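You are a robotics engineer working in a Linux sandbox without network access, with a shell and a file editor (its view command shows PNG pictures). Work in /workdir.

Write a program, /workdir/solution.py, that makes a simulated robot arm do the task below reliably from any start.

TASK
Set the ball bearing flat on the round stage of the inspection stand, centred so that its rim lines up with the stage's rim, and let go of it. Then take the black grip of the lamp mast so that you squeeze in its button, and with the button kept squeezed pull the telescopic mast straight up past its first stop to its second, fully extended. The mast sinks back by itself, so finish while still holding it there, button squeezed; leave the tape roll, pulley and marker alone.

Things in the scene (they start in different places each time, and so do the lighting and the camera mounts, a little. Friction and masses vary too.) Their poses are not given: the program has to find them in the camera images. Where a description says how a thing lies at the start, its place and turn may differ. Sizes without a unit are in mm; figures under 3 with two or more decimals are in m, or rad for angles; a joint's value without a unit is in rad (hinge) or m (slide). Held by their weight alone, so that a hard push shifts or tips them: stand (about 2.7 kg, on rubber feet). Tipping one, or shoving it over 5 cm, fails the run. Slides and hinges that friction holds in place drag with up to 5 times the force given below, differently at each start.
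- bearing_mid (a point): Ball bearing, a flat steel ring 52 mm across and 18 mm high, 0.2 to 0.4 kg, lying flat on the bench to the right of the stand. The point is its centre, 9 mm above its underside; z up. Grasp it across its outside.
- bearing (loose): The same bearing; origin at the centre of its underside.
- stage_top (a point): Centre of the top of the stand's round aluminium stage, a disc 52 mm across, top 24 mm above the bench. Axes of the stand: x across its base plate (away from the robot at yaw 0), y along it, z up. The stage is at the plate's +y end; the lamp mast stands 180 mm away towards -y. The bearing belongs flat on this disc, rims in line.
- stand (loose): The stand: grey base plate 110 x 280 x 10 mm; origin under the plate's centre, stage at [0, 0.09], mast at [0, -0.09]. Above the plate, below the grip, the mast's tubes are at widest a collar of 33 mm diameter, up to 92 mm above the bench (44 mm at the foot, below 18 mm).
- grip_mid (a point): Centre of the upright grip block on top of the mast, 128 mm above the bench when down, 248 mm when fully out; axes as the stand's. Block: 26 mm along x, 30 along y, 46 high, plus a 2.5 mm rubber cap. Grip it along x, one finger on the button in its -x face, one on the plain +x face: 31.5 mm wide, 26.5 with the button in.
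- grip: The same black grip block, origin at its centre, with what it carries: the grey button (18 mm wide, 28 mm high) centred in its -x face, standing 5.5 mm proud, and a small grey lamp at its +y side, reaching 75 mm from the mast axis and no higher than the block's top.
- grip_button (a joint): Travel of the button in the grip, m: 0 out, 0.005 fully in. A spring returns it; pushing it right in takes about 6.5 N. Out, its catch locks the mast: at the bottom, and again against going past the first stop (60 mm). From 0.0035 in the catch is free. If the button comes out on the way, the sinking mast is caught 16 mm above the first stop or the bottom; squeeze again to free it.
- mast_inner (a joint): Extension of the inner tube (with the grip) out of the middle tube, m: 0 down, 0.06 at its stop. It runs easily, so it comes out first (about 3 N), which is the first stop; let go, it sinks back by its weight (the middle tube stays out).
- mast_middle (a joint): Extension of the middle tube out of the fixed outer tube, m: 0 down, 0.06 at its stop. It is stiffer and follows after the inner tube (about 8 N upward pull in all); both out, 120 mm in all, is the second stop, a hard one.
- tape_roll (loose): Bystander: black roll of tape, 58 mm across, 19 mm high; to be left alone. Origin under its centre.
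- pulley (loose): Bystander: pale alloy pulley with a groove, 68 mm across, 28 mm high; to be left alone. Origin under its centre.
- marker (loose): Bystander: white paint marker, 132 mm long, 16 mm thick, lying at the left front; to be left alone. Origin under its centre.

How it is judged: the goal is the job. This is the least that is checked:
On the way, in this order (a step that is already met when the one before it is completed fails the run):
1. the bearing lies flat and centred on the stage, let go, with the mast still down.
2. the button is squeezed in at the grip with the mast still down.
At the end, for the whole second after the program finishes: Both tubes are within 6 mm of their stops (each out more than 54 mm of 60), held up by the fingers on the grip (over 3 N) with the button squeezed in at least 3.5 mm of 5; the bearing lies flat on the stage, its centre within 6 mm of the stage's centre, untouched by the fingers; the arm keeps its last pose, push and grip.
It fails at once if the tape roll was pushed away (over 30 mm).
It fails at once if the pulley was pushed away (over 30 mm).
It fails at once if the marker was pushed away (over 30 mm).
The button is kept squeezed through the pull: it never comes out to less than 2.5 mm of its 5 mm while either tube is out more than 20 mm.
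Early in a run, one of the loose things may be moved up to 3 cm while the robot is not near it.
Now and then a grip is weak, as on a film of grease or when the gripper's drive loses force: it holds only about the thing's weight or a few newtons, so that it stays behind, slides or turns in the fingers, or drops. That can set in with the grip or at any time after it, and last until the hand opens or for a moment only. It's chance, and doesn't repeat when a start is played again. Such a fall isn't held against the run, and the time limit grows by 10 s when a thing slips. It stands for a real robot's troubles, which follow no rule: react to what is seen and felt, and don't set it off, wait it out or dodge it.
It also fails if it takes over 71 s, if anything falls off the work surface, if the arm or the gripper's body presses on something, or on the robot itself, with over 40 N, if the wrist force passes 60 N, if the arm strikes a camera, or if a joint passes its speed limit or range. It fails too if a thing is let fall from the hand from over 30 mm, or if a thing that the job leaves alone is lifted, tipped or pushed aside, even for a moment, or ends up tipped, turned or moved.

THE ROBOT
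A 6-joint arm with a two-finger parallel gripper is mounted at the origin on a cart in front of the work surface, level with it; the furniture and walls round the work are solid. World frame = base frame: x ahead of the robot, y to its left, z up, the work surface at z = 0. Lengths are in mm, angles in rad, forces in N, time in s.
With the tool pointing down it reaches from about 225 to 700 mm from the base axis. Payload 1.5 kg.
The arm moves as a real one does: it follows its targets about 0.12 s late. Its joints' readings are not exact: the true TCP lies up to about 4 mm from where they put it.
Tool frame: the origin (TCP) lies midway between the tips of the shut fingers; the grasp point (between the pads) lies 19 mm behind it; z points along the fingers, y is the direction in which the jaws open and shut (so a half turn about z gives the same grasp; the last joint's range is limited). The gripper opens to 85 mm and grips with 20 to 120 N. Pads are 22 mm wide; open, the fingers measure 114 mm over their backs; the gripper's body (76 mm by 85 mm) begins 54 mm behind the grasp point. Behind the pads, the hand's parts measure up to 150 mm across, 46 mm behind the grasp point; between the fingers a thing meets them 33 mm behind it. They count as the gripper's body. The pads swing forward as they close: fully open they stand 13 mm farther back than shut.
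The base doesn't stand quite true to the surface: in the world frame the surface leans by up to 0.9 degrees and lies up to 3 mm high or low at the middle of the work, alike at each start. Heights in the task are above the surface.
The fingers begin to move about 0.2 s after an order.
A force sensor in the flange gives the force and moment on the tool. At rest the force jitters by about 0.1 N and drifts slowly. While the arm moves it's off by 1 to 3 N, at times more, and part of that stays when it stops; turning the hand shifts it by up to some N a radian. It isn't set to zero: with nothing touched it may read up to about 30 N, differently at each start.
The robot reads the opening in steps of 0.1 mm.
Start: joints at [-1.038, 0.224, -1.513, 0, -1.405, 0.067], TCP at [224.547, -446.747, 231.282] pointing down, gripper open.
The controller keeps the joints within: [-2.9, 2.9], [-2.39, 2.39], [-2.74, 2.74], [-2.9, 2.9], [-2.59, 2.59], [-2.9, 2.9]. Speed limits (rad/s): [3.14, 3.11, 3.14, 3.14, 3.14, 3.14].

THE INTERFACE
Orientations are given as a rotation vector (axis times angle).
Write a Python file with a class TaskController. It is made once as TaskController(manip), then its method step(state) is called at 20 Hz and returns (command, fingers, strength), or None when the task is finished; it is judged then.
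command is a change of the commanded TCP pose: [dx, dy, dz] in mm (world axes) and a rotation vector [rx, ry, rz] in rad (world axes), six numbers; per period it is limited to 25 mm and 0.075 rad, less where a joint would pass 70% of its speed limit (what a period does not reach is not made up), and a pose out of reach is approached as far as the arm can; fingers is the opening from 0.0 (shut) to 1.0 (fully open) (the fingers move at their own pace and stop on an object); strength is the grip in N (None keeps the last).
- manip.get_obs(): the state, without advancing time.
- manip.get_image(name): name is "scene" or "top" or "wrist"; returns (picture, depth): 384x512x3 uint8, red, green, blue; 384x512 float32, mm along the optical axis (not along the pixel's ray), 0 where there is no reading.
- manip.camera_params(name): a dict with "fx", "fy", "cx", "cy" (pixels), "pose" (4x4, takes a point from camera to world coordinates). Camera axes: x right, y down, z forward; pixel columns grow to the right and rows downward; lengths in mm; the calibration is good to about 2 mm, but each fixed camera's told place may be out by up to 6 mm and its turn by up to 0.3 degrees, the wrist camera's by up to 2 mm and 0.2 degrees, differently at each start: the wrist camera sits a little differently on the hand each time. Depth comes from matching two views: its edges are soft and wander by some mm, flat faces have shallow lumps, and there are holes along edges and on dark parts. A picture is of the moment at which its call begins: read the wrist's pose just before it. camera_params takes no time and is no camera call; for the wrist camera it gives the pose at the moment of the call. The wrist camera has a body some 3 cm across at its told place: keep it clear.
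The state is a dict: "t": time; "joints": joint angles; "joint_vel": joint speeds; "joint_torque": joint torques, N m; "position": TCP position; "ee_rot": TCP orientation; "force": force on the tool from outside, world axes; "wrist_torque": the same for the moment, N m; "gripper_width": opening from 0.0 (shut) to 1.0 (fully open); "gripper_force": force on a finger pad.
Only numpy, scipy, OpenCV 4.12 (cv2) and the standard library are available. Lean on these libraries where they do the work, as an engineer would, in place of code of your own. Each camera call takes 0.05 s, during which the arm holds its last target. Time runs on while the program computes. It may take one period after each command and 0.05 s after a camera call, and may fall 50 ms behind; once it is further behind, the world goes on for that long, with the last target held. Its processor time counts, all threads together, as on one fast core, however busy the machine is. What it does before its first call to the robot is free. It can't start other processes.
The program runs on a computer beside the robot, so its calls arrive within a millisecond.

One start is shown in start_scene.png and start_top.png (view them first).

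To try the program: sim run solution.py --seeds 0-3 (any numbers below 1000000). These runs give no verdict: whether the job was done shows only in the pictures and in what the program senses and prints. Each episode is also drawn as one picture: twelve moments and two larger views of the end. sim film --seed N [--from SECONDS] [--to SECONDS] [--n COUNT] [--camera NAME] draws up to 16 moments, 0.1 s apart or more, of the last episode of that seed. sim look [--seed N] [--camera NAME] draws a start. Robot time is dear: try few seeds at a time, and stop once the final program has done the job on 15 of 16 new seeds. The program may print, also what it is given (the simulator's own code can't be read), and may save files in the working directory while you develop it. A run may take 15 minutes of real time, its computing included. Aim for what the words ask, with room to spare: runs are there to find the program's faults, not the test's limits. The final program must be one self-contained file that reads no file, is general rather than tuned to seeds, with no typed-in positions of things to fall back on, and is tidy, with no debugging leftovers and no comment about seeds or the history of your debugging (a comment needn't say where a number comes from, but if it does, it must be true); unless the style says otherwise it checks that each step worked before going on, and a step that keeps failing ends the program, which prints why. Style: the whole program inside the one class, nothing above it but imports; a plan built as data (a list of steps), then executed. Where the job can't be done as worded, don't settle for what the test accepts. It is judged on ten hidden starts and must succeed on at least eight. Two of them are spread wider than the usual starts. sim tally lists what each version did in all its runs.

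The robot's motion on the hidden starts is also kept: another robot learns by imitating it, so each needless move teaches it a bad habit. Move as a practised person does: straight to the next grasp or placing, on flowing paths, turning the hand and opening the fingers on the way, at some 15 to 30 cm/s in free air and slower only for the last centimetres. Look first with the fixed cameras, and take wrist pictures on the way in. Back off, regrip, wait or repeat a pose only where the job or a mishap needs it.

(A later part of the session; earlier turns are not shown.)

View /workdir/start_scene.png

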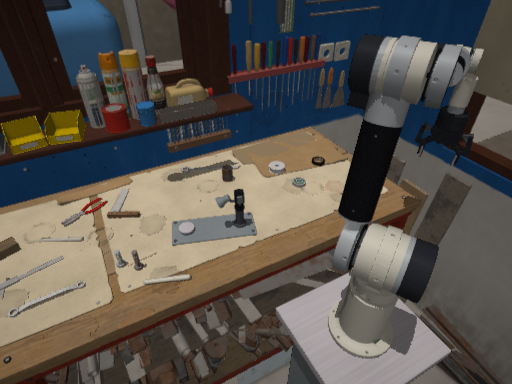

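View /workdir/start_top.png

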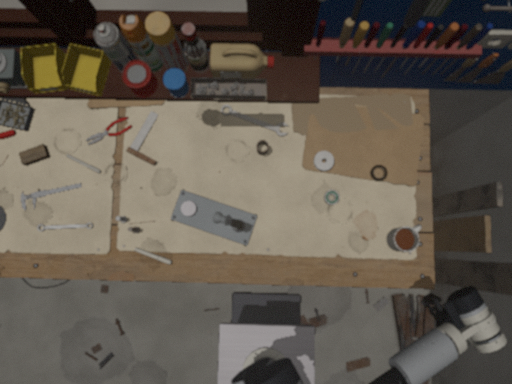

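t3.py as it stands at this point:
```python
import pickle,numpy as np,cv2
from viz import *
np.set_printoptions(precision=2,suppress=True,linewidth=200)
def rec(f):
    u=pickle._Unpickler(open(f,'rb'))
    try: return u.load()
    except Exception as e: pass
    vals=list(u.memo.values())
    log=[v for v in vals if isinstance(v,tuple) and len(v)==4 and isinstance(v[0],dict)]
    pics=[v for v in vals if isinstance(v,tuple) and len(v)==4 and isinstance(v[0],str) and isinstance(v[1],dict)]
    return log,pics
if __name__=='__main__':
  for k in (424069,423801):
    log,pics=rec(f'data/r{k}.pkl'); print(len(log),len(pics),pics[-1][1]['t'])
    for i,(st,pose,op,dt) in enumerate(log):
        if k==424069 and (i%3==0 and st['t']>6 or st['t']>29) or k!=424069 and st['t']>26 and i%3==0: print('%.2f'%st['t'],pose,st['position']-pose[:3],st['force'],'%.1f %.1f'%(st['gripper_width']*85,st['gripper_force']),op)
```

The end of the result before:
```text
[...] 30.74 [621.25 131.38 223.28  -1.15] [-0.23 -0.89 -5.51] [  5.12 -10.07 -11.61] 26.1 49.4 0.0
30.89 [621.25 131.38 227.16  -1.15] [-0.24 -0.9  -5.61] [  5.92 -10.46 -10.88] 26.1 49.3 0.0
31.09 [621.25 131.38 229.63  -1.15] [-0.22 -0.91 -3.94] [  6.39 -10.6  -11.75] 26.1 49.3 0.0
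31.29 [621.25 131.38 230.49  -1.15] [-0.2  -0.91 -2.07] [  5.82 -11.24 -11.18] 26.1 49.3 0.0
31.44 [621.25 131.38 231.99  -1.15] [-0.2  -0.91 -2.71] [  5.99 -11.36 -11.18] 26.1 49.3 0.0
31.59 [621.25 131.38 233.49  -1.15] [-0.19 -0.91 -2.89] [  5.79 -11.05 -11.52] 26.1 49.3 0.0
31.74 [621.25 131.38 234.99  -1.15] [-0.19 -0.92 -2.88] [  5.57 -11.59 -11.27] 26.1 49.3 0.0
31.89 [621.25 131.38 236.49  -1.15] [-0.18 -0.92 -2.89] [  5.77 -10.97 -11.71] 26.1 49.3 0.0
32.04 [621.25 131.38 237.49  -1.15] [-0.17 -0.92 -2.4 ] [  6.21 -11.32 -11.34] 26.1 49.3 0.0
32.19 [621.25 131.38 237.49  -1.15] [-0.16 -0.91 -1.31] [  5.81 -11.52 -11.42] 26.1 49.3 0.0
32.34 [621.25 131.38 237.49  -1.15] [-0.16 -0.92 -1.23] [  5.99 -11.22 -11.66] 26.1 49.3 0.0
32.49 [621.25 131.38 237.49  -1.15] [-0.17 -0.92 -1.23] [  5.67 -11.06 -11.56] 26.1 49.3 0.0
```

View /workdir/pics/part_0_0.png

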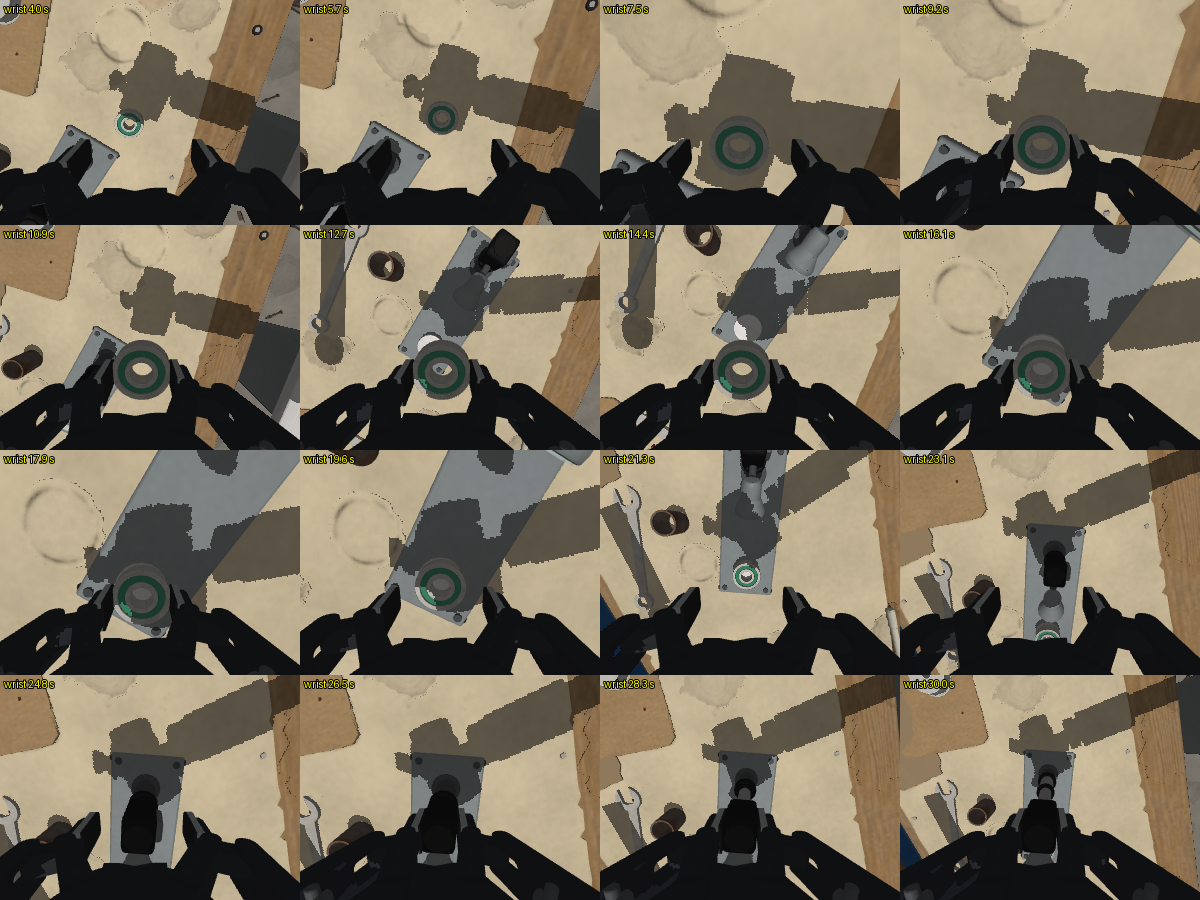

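```bash
cd /workdir; cat > t4.py <<'E'
from t3 import *
from scipy.spatial.transform import Rotation as Ro
np.set_printoptions(precision=3,suppress=True,linewidth=220)
log,pics=rec('data/r424069.pkl')
for st,pose,op,dt in log:
    if 25.9<st['t']<28.8:
        R=Ro.from_rotvec(st['ee_rot']).as_matrix()
        print('%.2f %.1f %.1f'%(st['t'],pose[2],st['position'][2]),R[:2,2],st['joint_vel'][[1,2,4]],st['joint_torque'][[1,2,4]],st['force'].round(1),st['wrist_torque'].round(2))
rows=[]
for k,ts in ((424069,(4.85,9.5,13.1)),(423801,(3.6,13.2))):
  log,pics=rec(f'data/r{k}.pkl')
  for t in ts:
    n,st,p,(im,dep)=min(pics,key=lambda q:abs(q[1]['t']-t))
    W=cloud(dep,p)
    rows.append(np.vstack([im[...,::-1],hv(W[...,2],dep>0,-10,40) if t!=9.5 else hv(W[...,2]-st['position'][2],dep>0,-10,40)]))
cv2.imwrite('pics/w.png',np.hstack(rows[:3]+rows[4:]))
E
python3 t4.py
```

View /workdir/pics/w.png

```text
25.99 115.9 116.5 [ 0.001 -0.001] [ 0. -0. -0.] [-10.812   4.655   1.379] [9.1 0.6 7.3] [-0.06  0.04 -0.31]
26.04 116.4 116.5 [ 0.001 -0.001] [-0.  0. -0.] [-11.244   4.873   1.311] [9.1 0.6 7.8] [-0.06  0.03 -0.33]
26.09 117.0 116.5 [ 0.001 -0.001] [-0. -0.  0.] [-12.173   5.331   1.119] [9.1 0.5 7.5] [-0.06  0.03 -0.32]
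26.14 117.9 116.5 [ 0.001 -0.001] [ 0.001 -0.    -0.   ] [-13.651   6.087   0.825] [9.1 0.7 7.5] [-0.08  0.04 -0.29]
26.24 118.8 116.5 [ 0.001 -0.001] [ 0.    -0.     0.001] [-16.006   7.432   0.183] [8.9 0.7 7.6] [-0.05  0.04 -0.3 ]
26.29 120.0 116.5 [ 0.001 -0.001] [ 0.001 -0.    -0.   ] [-18.263   8.632  -0.306] [9.2 0.8 7.2] [-0.07  0.03 -0.3 ]
26.34 121.3 116.5 [ 0.001 -0.001] [-0.  0.  0.] [-21.194  10.232  -0.983] [9.1 0.5 7.4] [-0.06  0.04 -0.31]
26.39 122.7 116.5 [ 0.001 -0.001] [-0.  0. -0.] [-24.617  12.162  -1.833] [9.1 1.1 7.9] [-0.07  0.04 -0.31]
26.49 124.3 116.6 [ 0.    -0.001] [ 0.     0.004 -0.013] [-29.188  13.87   -2.606] [11.9  1.   0.1] [-0.02 -0.58 -0.31]
26.54 126.0 116.6 [-0.    -0.001] [ 0.002  0.007 -0.017] [-32.953  15.184  -3.157] [13.3  1.3 -4.1] [ 0.02 -0.92 -0.3 ]
26.59 127.9 116.7 [-0.001 -0.001] [ 0.002  0.009 -0.022] [-37.45   16.839  -3.797] [ 14.5   0.8 -10.6] [ 0.08 -1.34 -0.31]
26.64 129.8 116.9 [-0.002 -0.001] [-0.001  0.013 -0.052] [-42.375  18.771  -4.235] [ 15.2   1.7 -15.1] [ 0.18 -1.48 -0.34]
26.74 131.9 118.5 [-0.005 -0.001] [-0.02   0.025 -0.044] [-40.755  18.859  -3.848] [ 14.1   2.2 -15.3] [ 0.38 -1.51 -0.4 ]
26.79 134.0 119.6 [-0.005 -0.001] [-0.024  0.031 -0.058] [-41.243  19.202  -3.952] [ 13.9   2.4 -15.7] [ 0.35 -1.51 -0.42]
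26.84 136.3 121.1 [-0.005 -0.001] [-0.031  0.042 -0.075] [-41.328  19.206  -3.989] [ 13.3   2.  -15.3] [ 0.35 -1.53 -0.41]
26.89 138.7 123.0 [-0.005 -0.001] [-0.035  0.049 -0.084] [-41.083  19.112  -3.962] [ 14.2   2.9 -15.9] [ 0.32 -1.5  -0.4 ]
26.99 141.1 126.8 [-0.005 -0.001] [-0.027  0.034 -0.06 ] [-39.242  18.567  -3.635] [ 13.2   2.2 -15.4] [ 0.3  -1.36 -0.41]
27.04 143.6 128.2 [-0.005 -0.001] [-0.026  0.037 -0.065] [-40.852  19.5    -3.884] [ 14.1   1.8 -14.9] [ 0.28 -1.48 -0.41]
27.09 146.2 129.9 [-0.005 -0.001] [-0.032  0.05  -0.085] [-41.45   19.65   -3.983] [ 15.3   1.9 -16.3] [ 0.26 -1.53 -0.4 ]
27.14 148.9 132.1 [-0.005 -0.001] [-0.038  0.059 -0.097] [-41.253  19.457  -3.96 ] [ 14.7   1.3 -16. ] [ 0.26 -1.51 -0.42]
27.24 151.6 136.4 [-0.005 -0.001] [-0.03   0.043 -0.072] [-39.094  18.713  -3.59 ] [ 13.8   2.2 -15.4] [ 0.2  -1.34 -0.4 ]
27.29 154.3 138.1 [-0.005 -0.001] [-0.029  0.045 -0.076] [-40.786  19.827  -3.846] [ 14.7   1.6 -16.5] [ 0.16 -1.45 -0.41]
27.34 157.1 140.0 [-0.005 -0.001] [-0.034  0.059 -0.096] [-41.437  20.     -3.957] [ 14.6   2.2 -15.9] [ 0.16 -1.51 -0.41]
27.39 160.0 142.3 [-0.005 -0.001] [-0.039  0.069 -0.109] [-41.21   19.766  -3.936] [ 14.1   1.6 -16.4] [ 0.13 -1.5  -0.39]
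27.49 162.8 147.1 [-0.005 -0.001] [-0.029  0.048 -0.078] [-38.959  18.897  -3.528] [ 13.6   1.8 -14.4] [ 0.08 -1.31 -0.4 ]
27.54 165.7 148.9 [-0.005 -0.001] [-0.028  0.05  -0.082] [-40.669  20.161  -3.801] [ 14.2   1.1 -15.5] [ 0.07 -1.43 -0.4 ]
27.59 168.6 151.0 [-0.006 -0.001] [-0.032  0.066 -0.102] [-41.342  20.359  -3.907] [ 13.7   1.9 -15.2] [ 0.08 -1.47 -0.4 ]
27.64 171.6 153.5 [-0.006 -0.001] [-0.038  0.077 -0.116] [-41.1    20.081  -3.882] [ 13.3   1.1 -15.5] [ 0.04 -1.47 -0.4 ]
27.74 174.5 158.5 [-0.006 -0.001] [-0.029  0.054 -0.083] [-38.867  19.104  -3.465] [ 12.8   0.2 -15.3] [-0.01 -1.28 -0.41]
27.79 177.4 160.3 [-0.006 -0.001] [-0.027  0.056 -0.085] [-40.512  20.472  -3.756] [ 13.3   0.8 -15.4] [-0.03 -1.39 -0.41]
27.84 180.3 162.5 [-0.006 -0.001] [-0.03   0.071 -0.105] [-41.168  20.67   -3.862] [ 13.    0.7 -15.4] [-0.   -1.46 -0.41]
27.89 183.2 165.0 [-0.006 -0.001] [-0.034  0.083 -0.12 ] [-40.933  20.366  -3.822] [ 13.8   0.2 -15.6] [-0.03 -1.46 -0.4 ]
27.99 186.1 170.1 [-0.006 -0.001] [-0.027  0.057 -0.083] [-38.818  19.305  -3.403] [ 12.6   0.1 -15.2] [-0.1  -1.25 -0.4 ]
28.04 188.9 171.9 [-0.006 -0.001] [-0.023  0.058 -0.085] [-40.347  20.719  -3.688] [ 13.6  -0.2 -14.7] [-0.11 -1.37 -0.41]
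28.09 191.7 174.0 [-0.006 -0.001] [-0.027  0.074 -0.103] [-40.966  20.921  -3.787] [ 14.2   0.2 -15.9] [-0.12 -1.47 -0.4 ]
28.14 194.5 176.5 [-0.006 -0.001] [-0.03   0.085 -0.117] [-40.741  20.588  -3.761] [ 14.    0.9 -16.5] [-0.12 -1.44 -0.4 ]
28.24 197.2 179.6 [-0.011 -0.001] [-0.013  0.04  -0.116] [-47.872  26.541  -3.042] [ 10.1   2.3 -25.8] [ 0.31 -0.98 -0.45]
28.29 199.8 181.5 [-0.013 -0.001] [-0.036  0.084 -0.131] [-50.642  28.256  -3.285] [ 10.2   3.3 -25.4] [ 0.41 -1.16 -0.45]
28.34 202.4 185.0 [-0.013 -0.001] [-0.057  0.121 -0.158] [-49.414  27.328  -2.993] [  9.9   3.3 -25.2] [ 0.39 -0.97 -0.43]
28.39 204.9 189.5 [-0.012 -0.001] [-0.067  0.129 -0.169] [-47.111  26.476  -2.294] [  9.1   2.2 -24.9] [ 0.26 -0.57 -0.43]
28.49 207.4 197.6 [-0.008 -0.001] [-0.047  0.079 -0.084] [-43.722  25.877  -1.339] [  7.2   0.8 -24.9] [ 0.07  0.05 -0.32]
28.54 209.7 200.2 [-0.007 -0.001] [-0.035  0.071 -0.092] [-45.106  27.655  -1.343] [  7.1   0.8 -25. ] [ 0.04  0.22 -0.27]
28.59 212.0 202.7 [-0.006 -0.001] [-0.029  0.082 -0.102] [-46.169  28.375  -1.195] [  6.7   1.2 -25.8] [ 0.04  0.27 -0.26]
28.64 214.2 205.3 [-0.006 -0.001] [-0.027  0.092 -0.104] [-46.475  28.317  -1.051] [  6.7   1.4 -25. ] [-0.02  0.34 -0.25]
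28.74 216.2 210.2 [-0.004 -0.001] [-0.02   0.062 -0.063] [-45.231  27.019  -0.783] [  5.6   2.  -24. ] [-0.02  0.58 -0.14]
28.79 218.2 212.0 [-0.003 -0.001] [-0.015  0.057 -0.072] [-46.144  28.346  -0.829] [  6.    1.6 -24.5] [-0.03  0.63 -0.15]
```

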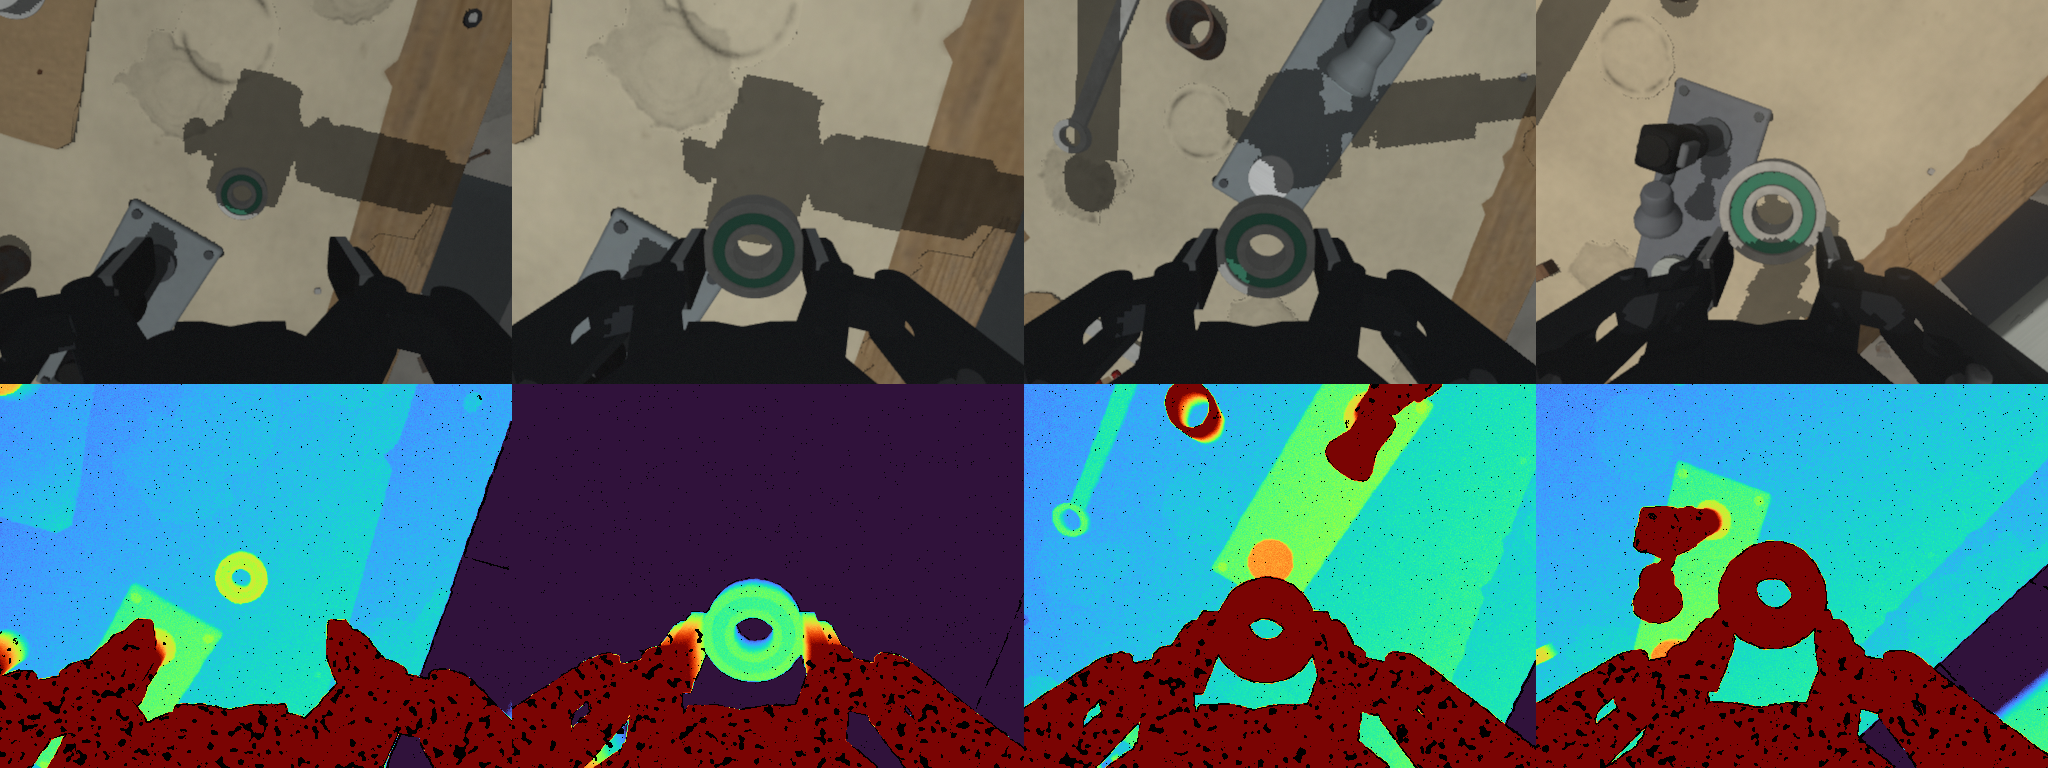

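```bash
cd /workdir; cat > t5.py <<'E'
from t3 import *
np.set_printoptions(precision=2,suppress=True,linewidth=220)
log,pics=rec('data/r423801.pkl')
for i,(st,pose,op,dt) in enumerate(log):
    if 5.5<st['t']<8 or (8<st['t']<22 and i%8==0):print('%.2f'%st['t'],pose,st['position']-pose[:3],st['force'],'%.1f %.1f'%(st['gripper_width']*85,st['gripper_force']),op)
ims=[]
for t in (3.6,5,5.8,6.3,7.2,7.8,8.3,9,9.5,10.5,11.5,13):
    n,st,p,(im,dep)=min(pics,key=lambda q:abs(q[1]['t']-t)); im=im[...,::-1].copy(); cv2.putText(im,'%.2f'%st['t'],(5,20),0,.7,(0,255,255),2); ims.append(im)
cv2.imwrite('pics/w.png',np.vstack([np.hstack(ims[i:i+4]) for i in (0,4,8)]))
E
python3 t5.py
```

View /workdir/pics/w.png

View /workdir/pics/film_8_1.png

```text
5.54 [ 477.81 -329.62   21.89   -1.4 ] [-0.08  0.26 11.37] [ 0.78 -5.81 -1.75] 85.0 0.0 1.0
5.59 [ 477.8  -329.73   18.     -1.4 ] [-0.16  0.29 12.14] [-0.45 -5.33 -2.25] 85.0 0.0 1.0
5.64 [ 477.8  -329.83   14.46   -1.4 ] [ 0.16  0.11 12.53] [ 0.08 -5.82 -2.33] 85.0 0.0 1.0
5.69 [ 477.79 -329.92   11.3    -1.4 ] [ 0.36 -0.03 12.17] [-0.72 -6.24 -2.37] 85.0 0.0 1.0
5.79 [ 477.79 -329.99    8.54   -1.4 ] [-0.06  0.11  8.12] [-0.53 -6.08 -2.77] 85.0 0.0 1.0
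5.84 [ 477.78 -330.06    6.22   -1.4 ] [-0.11  0.14  8.14] [-0.07 -6.17 -1.98] 85.0 0.0 1.0
5.89 [ 477.78 -330.11    4.35   -1.4 ] [ 0.12 -0.01  7.82] [-0.94 -5.73 -2.64] 85.0 0.0 1.0
5.94 [ 477.78 -330.15    2.99   -1.4 ] [ 0.25 -0.11  6.87] [-0.99 -5.68 -2.11] 85.0 0.0 1.0
6.04 [ 477.78 -330.17    2.15   -1.4 ] [ 0.   -0.06  3.68] [-0.33 -6.48 -1.9 ] 85.0 0.0 1.0
6.09 [ 477.78 -330.18    1.86   -1.4 ] [-0.04 -0.07  2.8 ] [-0.12 -5.4  -2.16] 85.0 0.0 1.0
6.14 [ 477.78 -330.18    1.86   -1.4 ] [-0.01 -0.31  1.94] [-0.6  -5.68 -2.17] 85.0 0.0 1.0
6.19 [ 477.78 -330.18    1.86   -1.4 ] [ 0.03 -0.39  1.27] [-0.62 -5.64 -2.47] 85.0 0.0 1.0
6.24 [ 477.78 -330.18    1.86   -1.4 ] [ 0.02 -0.4   0.86] [-0.83 -5.79 -2.01] 85.0 0.0 1.0
6.29 [ 477.78 -330.18    1.86   -1.4 ] [ 0.03 -0.4   0.7 ] [-0.88 -5.54 -2.25] 85.0 0.0 1.0
6.34 [ 477.78 -330.18    1.86   -1.4 ] [ 0.06 -0.42  0.68] [-1.31 -5.48 -2.23] 85.0 0.0 0.0
6.44 [ 477.78 -330.18    1.86   -1.4 ] [ 0.09 -0.44  0.68] [-0.97 -5.67 -2.31] 85.0 0.0 0.0
6.49 [ 477.78 -330.18    1.86   -1.4 ] [ 0.1  -0.44  0.68] [-1.29 -5.75 -2.4 ] 85.0 0.0 0.0
6.54 [ 477.78 -330.18    1.86   -1.4 ] [ 0.09 -0.44  0.67] [-1.34 -5.72 -2.2 ] 85.0 0.0 0.0
6.59 [ 477.78 -330.18    1.86   -1.4 ] [ 0.09 -0.44  0.68] [-0.94 -5.75 -2.3 ] 85.0 0.0 0.0
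6.64 [ 477.78 -330.18    1.86   -1.4 ] [ 0.09 -0.45  0.68] [-1.2  -5.77 -2.16] 79.5 0.0 0.0
6.69 [ 477.78 -330.18    1.86   -1.4 ] [ 0.09 -0.45  0.68] [-0.98 -5.58 -1.59] 72.9 0.2 0.0
6.74 [ 477.78 -330.18    1.86   -1.4 ] [ 0.07 -0.46  0.67] [-1.12 -5.58 -2.2 ] 65.9 0.0 0.0
6.79 [ 477.78 -330.18    1.86   -1.4 ] [ 0.06 -0.48  0.68] [-0.93 -5.76 -2.01] 58.7 0.2 0.0
6.84 [ 477.78 -330.18    1.86   -1.4 ] [ 0.06 -0.5   0.69] [-1.94 -5.87 -1.8 ] 51.4 0.4 0.0
6.89 [ 477.78 -330.18    1.86   -1.4 ] [ 0.32 -0.64  1.08] [-4.83 -4.55 10.8 ] 44.4 48.1 0.0
6.94 [ 477.78 -330.18    1.86   -1.4 ] [ 0.37 -0.72  1.08] [-0.7  -5.2  18.83] 44.0 44.9 0.0
6.99 [ 477.78 -330.18    1.86   -1.4 ] [ 0.38 -0.73  1.08] [-0.95 -5.48 18.92] 44.0 44.9 0.0
7.04 [ 477.78 -330.18    1.86   -1.4 ] [ 0.37 -0.73  1.08] [-0.96 -5.52 19.06] 44.0 44.9 0.0
7.09 [ 477.78 -330.18    1.86   -1.4 ] [ 0.37 -0.73  1.07] [-0.81 -5.67 19.12] 44.0 44.9 0.0
7.14 [ 477.78 -330.18    1.86   -1.4 ] [ 0.38 -0.73  1.08] [-0.77 -5.76 19.11] 44.0 44.9 0.0
7.19 [ 477.78 -330.18    1.86   -1.4 ] [ 0.38 -0.73  1.08] [-1.37 -5.6  19.33] 44.0 44.9 0.0
7.24 [ 477.78 -330.18    1.86   -1.4 ] [ 0.38 -0.72  1.07] [-0.72 -5.56 18.86] 44.0 44.9 0.0
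7.29 [ 477.78 -330.18    1.86   -1.4 ] [ 0.37 -0.73  1.08] [-0.78 -5.77 19.25] 44.0 44.9 0.0
7.34 [ 477.78 -330.18    1.86   -1.4 ] [ 0.37 -0.73  1.07] [-0.82 -5.21 19.03] 44.0 44.9 0.0
7.39 [ 477.78 -330.18    2.47   -1.4 ] [ 0.37 -0.72  0.47] [-0.96 -5.72 19.1 ] 44.0 44.9 0.0
7.49 [ 477.78 -330.18    4.23   -1.4 ] [ 0.37 -0.72 -1.29] [-0.86 -5.65 18.92] 44.0 44.9 0.0
7.54 [ 477.78 -330.18    7.07   -1.4 ] [ 0.38 -0.73 -4.12] [-0.91 -5.79 19.  ] 44.0 44.9 0.0
7.59 [ 477.78 -330.18   10.91   -1.4 ] [ 0.38 -0.72 -7.97] [-0.97 -5.77 19.07] 44.0 44.9 0.0
7.64 [ 477.78 -330.18   15.66   -1.4 ] [  0.37  -0.72 -12.6 ] [-0.34 -7.15  9.25] 43.9 46.0 0.0
7.74 [ 477.78 -330.18   21.25   -1.4 ] [ -0.85   0.09 -16.94] [-0.3  -6.59 -4.71] 43.7 48.1 0.0
7.79 [ 477.78 -330.18   27.61   -1.4 ] [ -2.03   0.8  -21.38] [-1.   -6.69 -6.06] 43.7 48.2 0.0
7.84 [ 477.78 -330.18   34.64   -1.4 ] [ -3.01   1.39 -24.84] [-1.22 -4.82 -6.37] 43.7 48.2 0.0
7.89 [ 477.78 -330.18   42.26   -1.4 ] [ -3.83   1.89 -27.35] [-0.68 -5.72 -7.78] 43.7 48.2 0.0
7.99 [ 477.78 -330.18   50.41   -1.4 ] [ -2.28   0.94 -22.02] [-0.53 -5.54 -3.88] 43.7 48.2 0.0
8.24 [ 477.78 -330.18   86.59   -1.4 ] [ -0.03  -0.45 -22.77] [-1.05 -5.39 -6.1 ] 43.7 48.2 0.0
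8.74 [ 477.78 -330.18  159.6    -1.4 ] [  0.25  -0.66 -20.75] [ 0.17 -6.71 -5.93] 43.7 48.2 0.0
9.24 [ 477.78 -330.18  199.39   -1.4 ] [ 0.23 -0.67 -6.04] [ 0.13 -5.51 -5.13] 43.7 48.2 0.0
9.69 [ 478.88 -320.88  200.     -1.39] [-0.81 -9.45  2.69] [ 0.18 -6.02 -5.69] 43.7 48.2 0.0
10.19 [ 482.55 -289.89  200.     -1.35] [ -1.66 -13.12   0.91] [ 0.24 -5.72 -4.78] 43.7 48.2 0.0
10.69 [ 488.32 -241.2   200.     -1.3 ] [ -2.08 -18.92   0.7 ] [-0.46 -7.65 -5.83] 43.7 48.2 0.0
11.19 [ 495.69 -178.96  200.     -1.22] [ -2.57 -23.27   0.68] [-0.57 -6.17 -4.74] 43.7 48.2 0.0
11.69 [ 504.17 -107.34  200.     -1.14] [ -2.9  -26.27   0.66] [-0.42 -6.64 -6.9 ] 43.7 48.2 0.0
12.19 [513.27 -30.51 200.    -1.05] [ -3.07 -27.92   0.64] [-0.02 -5.23 -4.71] 43.7 48.2 0.0
12.69 [522.5   47.35 200.    -0.96] [ -3.73 -27.99   1.13] [ 0.21 -5.82 -4.59] 43.7 48.2 0.0
13.19 [531.35 122.1  200.    -0.87] [ -2.85 -26.23   0.58] [ 0.78 -5.03 -5.34] 43.7 48.2 0.0
13.69 [539.34 189.55 200.    -0.79] [ -2.43 -23.11   0.44] [ 2.25 -5.47 -6.72] 43.7 48.2 0.0
14.19 [545.97 245.53 200.    -0.73] [ -1.93 -18.57   0.42] [ 3.6  -5.36 -4.02] 43.7 48.2 0.0
14.69 [550.75 285.9  200.    -0.68] [ -1.25 -12.6    0.41] [ 2.42 -4.66 -5.97] 43.7 48.2 0.0
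15.19 [553.19 306.46 200.    -0.65] [-0.4  -5.16  0.44] [ 1.87 -4.48 -6.48] 43.7 48.2 0.0
15.64 [553.39 308.22 200.    -0.65] [ 0.12 -0.4   0.57] [ 2.05 -4.22 -5.98] 43.7 48.2 0.0
16.19 [553.96 306.91 187.96  -0.65] [ 0.41  1.44 11.07] [ 1.98 -3.97 -5.31] 43.7 48.2 0.0
16.69 [555.62 303.06 152.61  -0.65] [-1.53  2.57 14.82] [ 2.57 -4.14 -4.64] 43.7 48.2 0.0
17.19 [557.76 298.1  107.16  -0.65] [-0.96  1.28 16.65] [ 2.05 -2.28 -6.59] 43.7 48.2 0.0
17.69 [559.74 293.52  65.07  -0.65] [-0.83  0.98 13.97] [ 2.34 -2.65 -5.81] 43.7 48.2 0.0
18.19 [560.93 290.77  39.84  -0.65] [-0.39  0.26  6.64] [ 2.74 -3.95 -4.57] 43.7 48.2 0.0
18.64 [561.04 290.51  37.47  -0.65] [ 0.19 -0.23  0.7 ] [ 2.21 -3.79 -5.22] 43.7 48.2 0.0
19.09 [561.04 290.51  35.72  -0.65] [ 0.28 -0.17  1.51] [ 2.16 -4.27 -5.64] 43.7 48.2 0.0
19.49 [561.04 290.51  33.72  -0.65] [ 0.09 -0.27  1.34] [ 2.67 -4.14 -5.26] 43.7 48.2 0.0
19.89 [561.04 290.51  31.72  -0.65] [ 0.18 -0.23  1.5 ] [ 1.81 -3.91 -3.99] 43.7 48.5 0.0
20.29 [561.04 290.51  31.22  -0.65] [0.63 0.04 1.58] [ 0.51 -4.26  3.42] 43.7 49.3 0.0
20.74 [561.04 290.51  31.22  -0.65] [ 0.1  -0.28  0.28] [ 1.9  -4.32 -1.79] 63.9 0.0 0.85
21.19 [561.04 290.51  42.11  -0.69] [  0.06  -0.31 -10.71] [ 1.98 -4.12 -2.  ] 72.3 0.0 0.85
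21.69 [561.04 290.51 105.85  -0.89] [ -1.68  -1.36 -31.87] [ 2.04 -3.89 -2.16] 72.3 0.0 0.85
```

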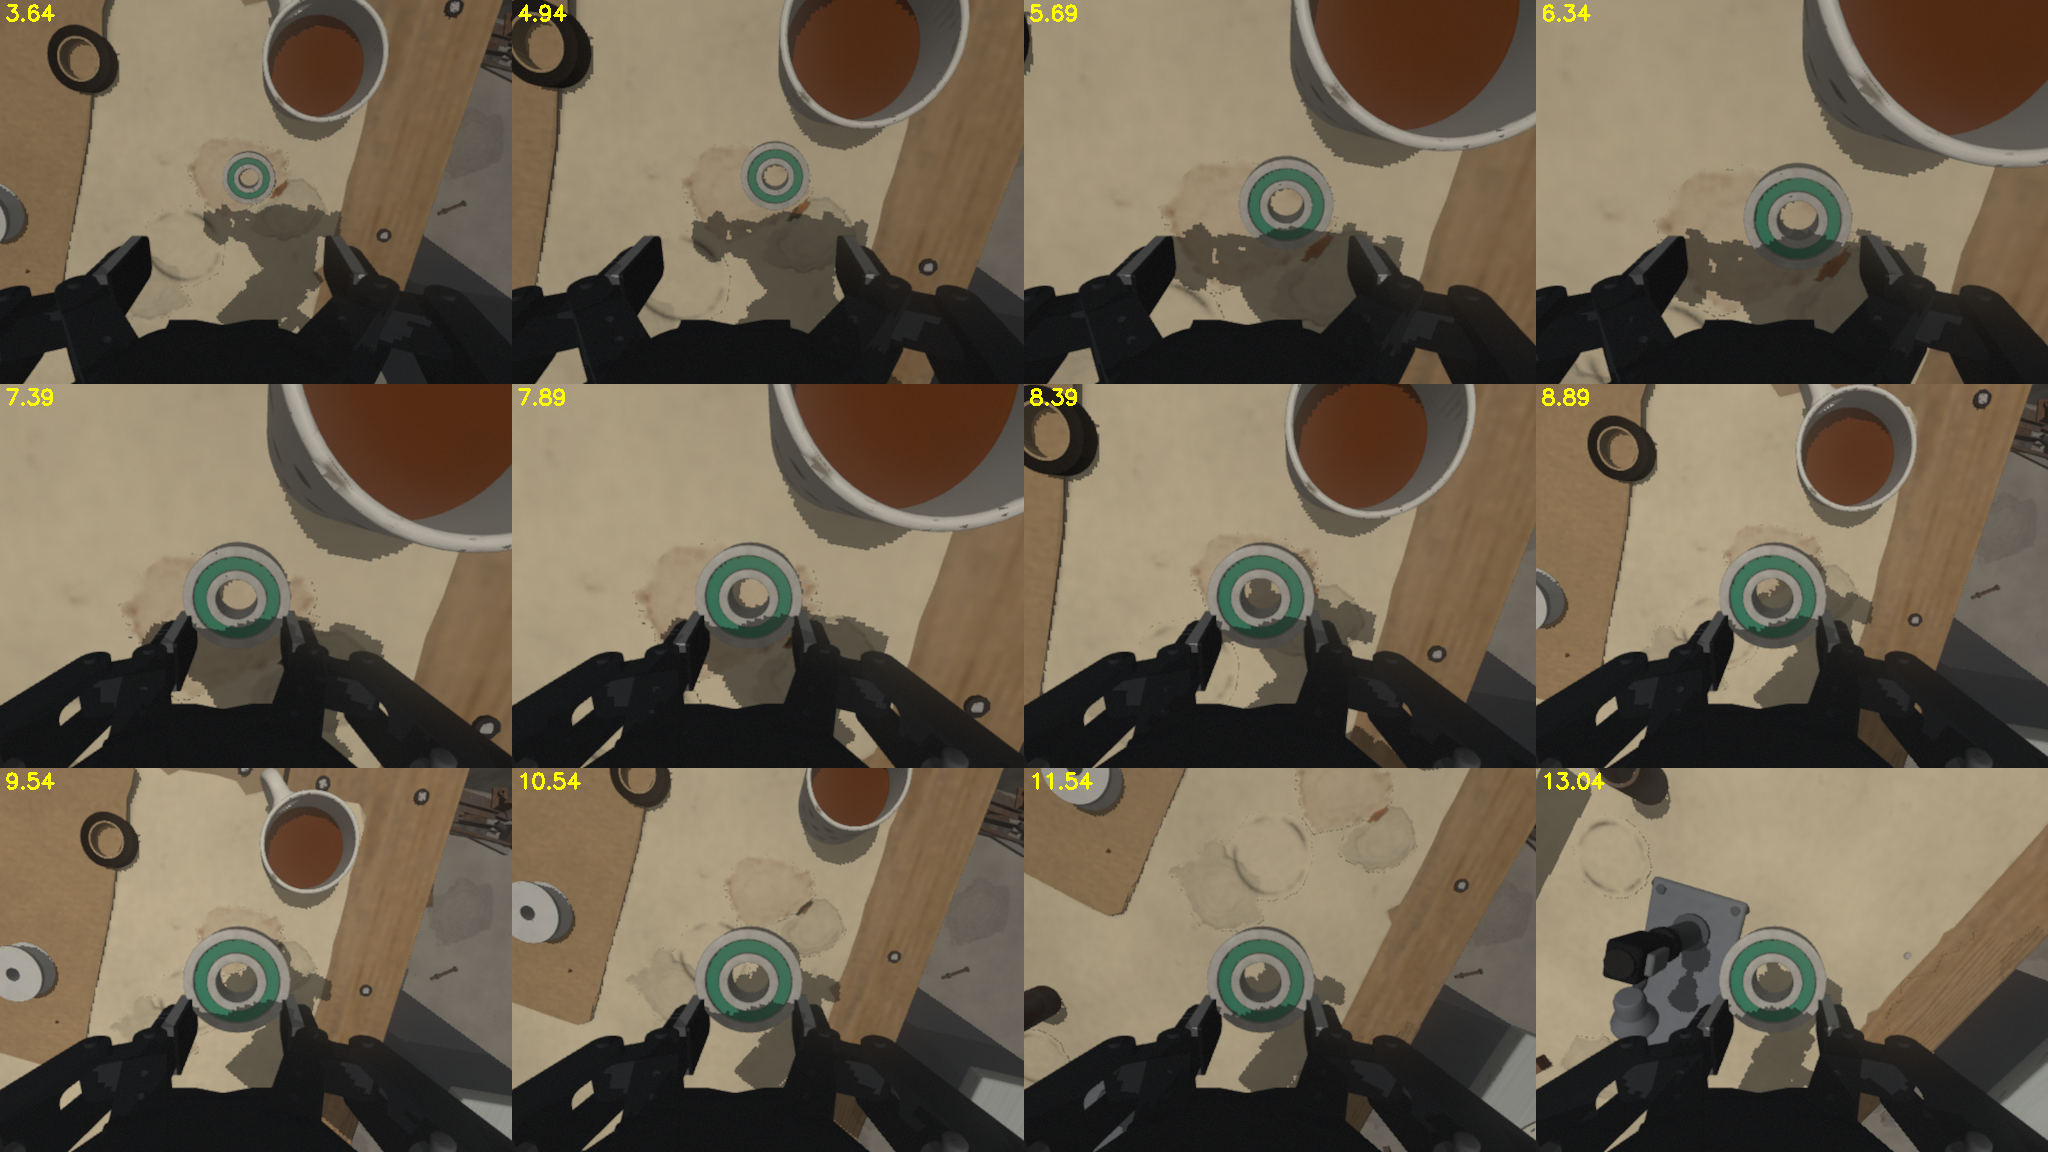

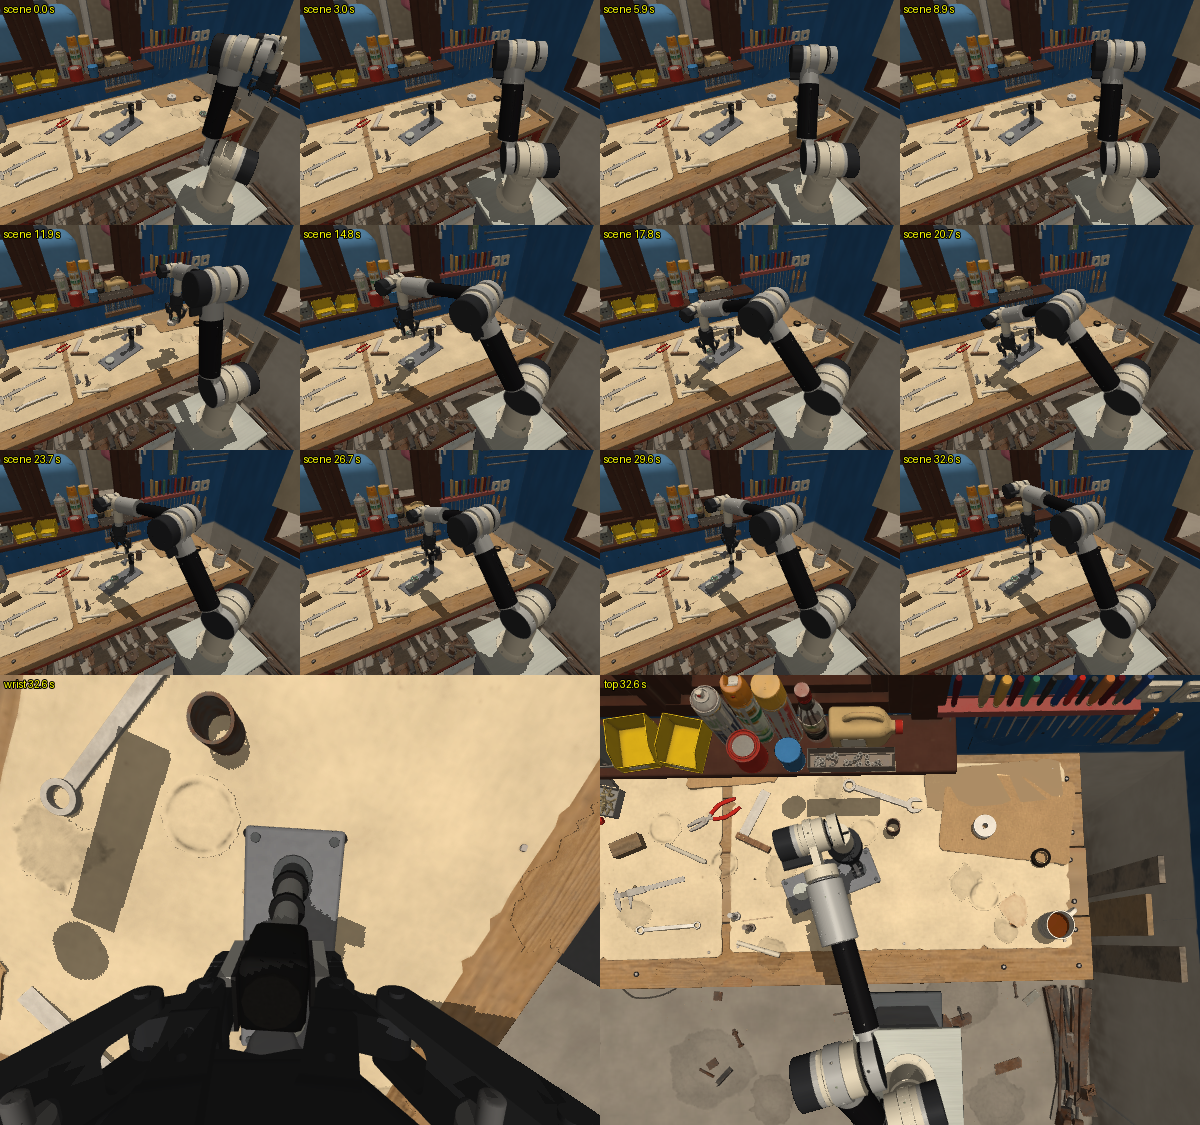

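```bash
cd /workdir; cat > t6.py <<'E'
from t3 import *
from scipy.optimize import least_squares
from scipy.spatial.transform import Rotation as Ro
np.set_printoptions(precision=4,suppress=True,linewidth=220)
L=[rec(f'data/r{k}.pkl') for k in (424069,423801)]
S=[l[0] for lg,_ in L for l in lg]
q=np.array([s['joints'] for s in S]);P=np.array([s['position'] for s in S])
r=P[:,0]*np.cos(q[:,0])+P[:,1]*np.sin(q[:,0])
a,b=q[:,1],q[:,1]-q[:,2]
A=np.c_[np.sin(a),np.sin(b),np.cos(b),np.ones(len(a))]
for sg in (1,-1):
  b=a+sg*q[:,2]
  A=np.c_[np.sin(a),np.sin(b),np.cos(b),np.ones(len(a))];c=np.linalg.lstsq(A,r,rcond=None)
  B=np.c_[np.cos(a),np.sin(b),np.cos(b),np.ones(len(a))];d=np.linalg.lstsq(B,P[:,2],rcond=None)
  print(c[:2],d[:2])
for lg,pics in L:
  for n,st,p,(im,dep) in pics[1::2]:
    W=cloud(dep,p);Q=W[(dep>0)&(abs(W[...,2])<20)][::20]
    A=np.c_[Q[:,:2]-st['position'][:2],np.ones(len(Q))];c=np.array([0,0.01,0]);c[2]=np.median(Q[:,2]-A@c)
    for t in (4,3,2,1.2,1,.8): k=abs(A@c-Q[:,2])<t;c=np.linalg.lstsq(A[k],Q[k,2],rcond=None)[0]
    f=cv2.blur(im,(3,3)).astype(float);g=((f[...,1]-f[...,0])>.17*(f[...,1]+f[...,0])+2)&(f[...,1]>f[...,2])&(dep>0)
    out=''
    if g.sum()>50:
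        G=W[g];m=np.median(G,0);G=G[np.linalg.norm(G-m,axis=1)<35]
        if len(G)>50:
          h=cv2.convexHull(G[:,:2].astype(np.float32))[:,0]
          s=least_squares(lambda x:np.linalg.norm(h-x[:2],axis=1)-x[2],[*m[:2],21],loss='soft_l1',f_scale=.3)
          out=(s.x.round(2),np.median(G[:,2]).round(2),g.sum(),len(G),np.percentile(np.linalg.norm(G[:,:2]-s.x[:2],axis=1),1).round(1))
    print('%.2f'%st['t'],st['position'].round(1),c,k.mean().round(2),*out)
E
python3 t6.py
```

```text
(array([ 32.8101,  68.5871, 133.0281, 523.6392]), array([23019.4457])) (array([ 1810.0318,   455.6034,    85.115 , -1150.8532]), array([177433.6167]))
(array([356.1744, 425.3904,  -0.8137,   0.3742]), array([610.0096])) (array([357.2284,  -0.2903, 425.5024, -46.3288]), array([0.4027]))
0.59 [ 224.6 -446.4  230.7] [ 0.0069  0.0231 -2.9658] 0.38
1.09 [ 240.5 -427.   226.5] [ 0.0053  0.0232 -2.3442] 0.4
1.59 [ 272.  -387.9  217.2] [ 0.0026  0.0212 -1.4145] 0.44 [ 489.74 -109.12   18.44] 17.24 94 86 12.5
2.09 [ 314.1 -335.4  204.7] [ 0.0005  0.0175 -0.4853] 0.44 [ 487.91 -107.11   20.78] 16.42 148 142 12.4
2.59 [ 361.6 -276.2  192.1] [-0.0014  0.0153  0.5373] 0.39 [ 470.57 -102.38   37.22] 15.92 86 68 32.6
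3.09 [ 406.7 -216.2  177.7] [-0.0059  0.0132  1.9702] 0.34 [ 489.08 -108.44   20.68] 16.18 257 239 14.6
3.59 [ 447.7 -164.5  164.3] [-0.0098  0.0104  2.8975] 0.4 [ 488.13 -108.71   20.06] 16.14 457 457 14.9
4.09 [ 479.8 -127.6  154.7] [-0.0102  0.0087  3.1633] 0.4 [497.49 -95.84  20.05] 16.18 497 497 15.1
4.84 [ 494.  -110.3  150.6] [-0.0103  0.0078  3.1308] 0.4 [497.54 -96.1   19.8 ] 16.27 510 510 15.1
5.14 [ 495.  -110.5  150.1] [-0.0101  0.0075  3.0866] 0.41 [497.49 -96.05  19.89] 16.14 519 519 15.3
5.64 [ 495.6 -108.2  126.9] [-0.0102  0.0071  3.101 ] 0.42 [497.52 -96.14  19.89] 16.13 591 591 15.3
6.14 [ 496.2 -104.6   84.9] [-0.0114  0.0055  3.1135] 0.49 [497.75 -96.06  20.05] 16.06 853 853 15.3
6.64 [ 497.2 -100.7   40.9] [-0.0148  0.0077  3.3433] 0.61 [498.01 -96.18  20.23] 16.06 1344 1344 15.1
7.14 [497.7 -98.3  10.7] [-0.015   0.0084  3.3947] 0.68 [498.08 -96.03  20.33] 16.02 1933 1933 15.1
8.54 [498.4 -97.9   6. ] [-0.0147  0.0078  3.3603] 0.67 [496.78 -96.42  20.31] 16.0 2056 2056 15.1
9.04 [493.2 -97.2  18.7] [-0.0146  0.008   3.4623] 0.66 [491.65 -95.84  20.28] 28.46 2041 2041 15.0
9.54 [496.7 -97.7  86.3] [-0.0104  0.0034  2.9186] 0.48 [495.1  -96.28  20.34] 96.0 2046 2046 15.1
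10.04 [497.  -97.8 158.3] [-0.0087  0.0041  2.8572] 0.42 [495.44 -96.41  20.3 ] 168.09 2041 2041 15.0
10.69 [498.4 -96.4 200.9] [-0.0102  0.0056  3.0907] 0.42 [496.77 -94.9   20.36] 210.65 2044 2044 15.1
11.19 [515.  -67.8 201.1] [-0.0102  0.0043  3.1363] 0.42 [513.36 -66.34  20.34] 210.82 2046 2046 15.1
11.69 [546.8 -13.2 200.7] [-0.0116  0.005   3.4769] 0.42 [545.15 -11.81  20.32] 210.42 2053 2053 15.1
12.19 [584.7  52.  200.7] [-0.0143  0.0072  4.0279] 0.47 [583.1   53.4   20.31] 210.43 2042 2042 15.0
12.69 [620.2 113.2 200.5] [-0.0151  0.0067  4.3909] 0.49 [618.67 114.67  20.38] 210.24 2073 2073 15.1
13.19 [644.3 154.4 200.3] [-0.0152  0.0064  4.6034] 0.52 [642.66 155.84  20.34] 210.04 2065 2065 15.0
0.74 [ 225.  -446.2  230.7] [ 0.005   0.0229 -3.9663] 0.36 [ 478.69 -327.13   19.96] 12.61 315 315 14.9
1.24 [ 256.  -432.1  222.9] [ 0.0016  0.0224 -3.3521] 0.4 [ 478.17 -327.52   19.89] 12.78 320 320 15.1
1.74 [ 311.5 -403.9  202.9] [-0.0009  0.0202 -2.6   ] 0.44 [ 477.8  -328.05   19.95] 12.62 360 360 15.0
2.24 [ 376.5 -370.9  179.8] [-0.0041  0.0186 -1.5045] 0.41 [ 477.59 -328.64   19.85] 12.74 411 411 15.2
2.74 [ 436.7 -343.3  161.6] [-0.0043  0.0176 -0.7804] 0.4 [ 477.49 -328.72   19.73] 13.01 439 439 15.4
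3.24 [ 473.9 -327.7  151.5] [-0.0045  0.0175 -0.3006] 0.42 [ 477.33 -328.97   19.48] 13.21 439 439 15.6
3.69 [ 478.  -326.3  150.6] [-0.005   0.0172 -0.2771] 0.43 [ 477.31 -328.98   19.56] 13.19 443 443 15.6
4.19 [ 480.4 -327.8  143.8] [-0.005   0.0177 -0.3095] 0.43 [ 477.32 -328.96   19.6 ] 13.36 463 463 15.6
4.69 [ 479.  -326.9  108.1] [-0.0038  0.018  -0.1836] 0.42 [ 468.54 -347.67   19.66] 13.2 658 658 15.6
5.19 [ 478.8 -328.2   63.6] [-0.0035  0.0169 -0.3164] 0.41 [ 468.83 -347.7    19.94] 13.24 1059 1059 15.3
5.69 [ 478.2 -329.9   23.5] [-0.0165  0.0166  0.7406] 0.57 [ 469.18 -348.04   20.17] 13.26 1695 1695 15.2
6.34 [ 477.8 -330.6    2.5] [-0.0183  0.0177  0.942 ] 0.63 [ 469.39 -347.99   20.32] 13.26 2265 2265 15.1
7.64 [ 478.2 -330.9    3.1] [-0.0181  0.0154  0.7393] 0.62 [ 482.07 -348.6    20.41] 13.01 2343 2343 15.0
8.14 [ 476.6 -329.9   48.2] [-0.0048  0.0107 -0.684 ] 0.47 [ 480.59 -347.66   20.43] 57.18 2389 2389 15.0
8.64 [ 477.2 -330.3  122.7] [-0.003   0.0133 -0.6358] 0.46 [ 481.06 -348.09   20.41] 131.63 2378 2378 15.0
9.14 [ 477.4 -330.5  185. ] [-0.0047  0.0153 -0.6742] 0.45 [ 481.43 -348.32   20.38] 193.92 2386 2386 15.0
9.79 [ 478.5 -326.5  203. ] [-0.0049  0.0153 -0.7008] 0.44 [ 482.61 -344.25   20.42] 212.07 2380 2380 15.0
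10.29 [ 482.  -295.6  200.7] [-0.0056  0.0148 -0.2348] 0.42 [ 486.68 -313.14   20.45] 209.66 2386 2386 15.0
10.79 [ 487.7 -249.3  200.5] [-0.0072  0.0127  0.3438] 0.37 [ 493.3  -266.64   20.37] 209.53 2371 2371 15.0
11.29 [ 494.9 -188.8  200.6] [-0.0114  0.0089  1.3379] 0.39 [ 501.73 -205.69   20.38] 209.54 2393 2393 15.0
11.79 [ 503.2 -118.4  200.6] [-0.0131  0.0071  2.0725] 0.45 [ 511.4  -134.68   20.49] 209.57 2393 2393 15.0
12.29 [511.8 -42.3 200.6] [-0.0154  0.007   2.7351] 0.47 [521.38 -57.78  20.42] 209.64 2392 2392 15.1
12.79 [521.9  35.6 201. ] [-0.0158  0.0066  3.4404] 0.5 [532.86  21.05  20.44] 210.03 2400 2400 15.0
13.29 [530.2 111.1 200.7] [-0.0159  0.0057  4.178 ] 0.52 [542.47  97.49  20.42] 209.67 2410 2410 15.0
```

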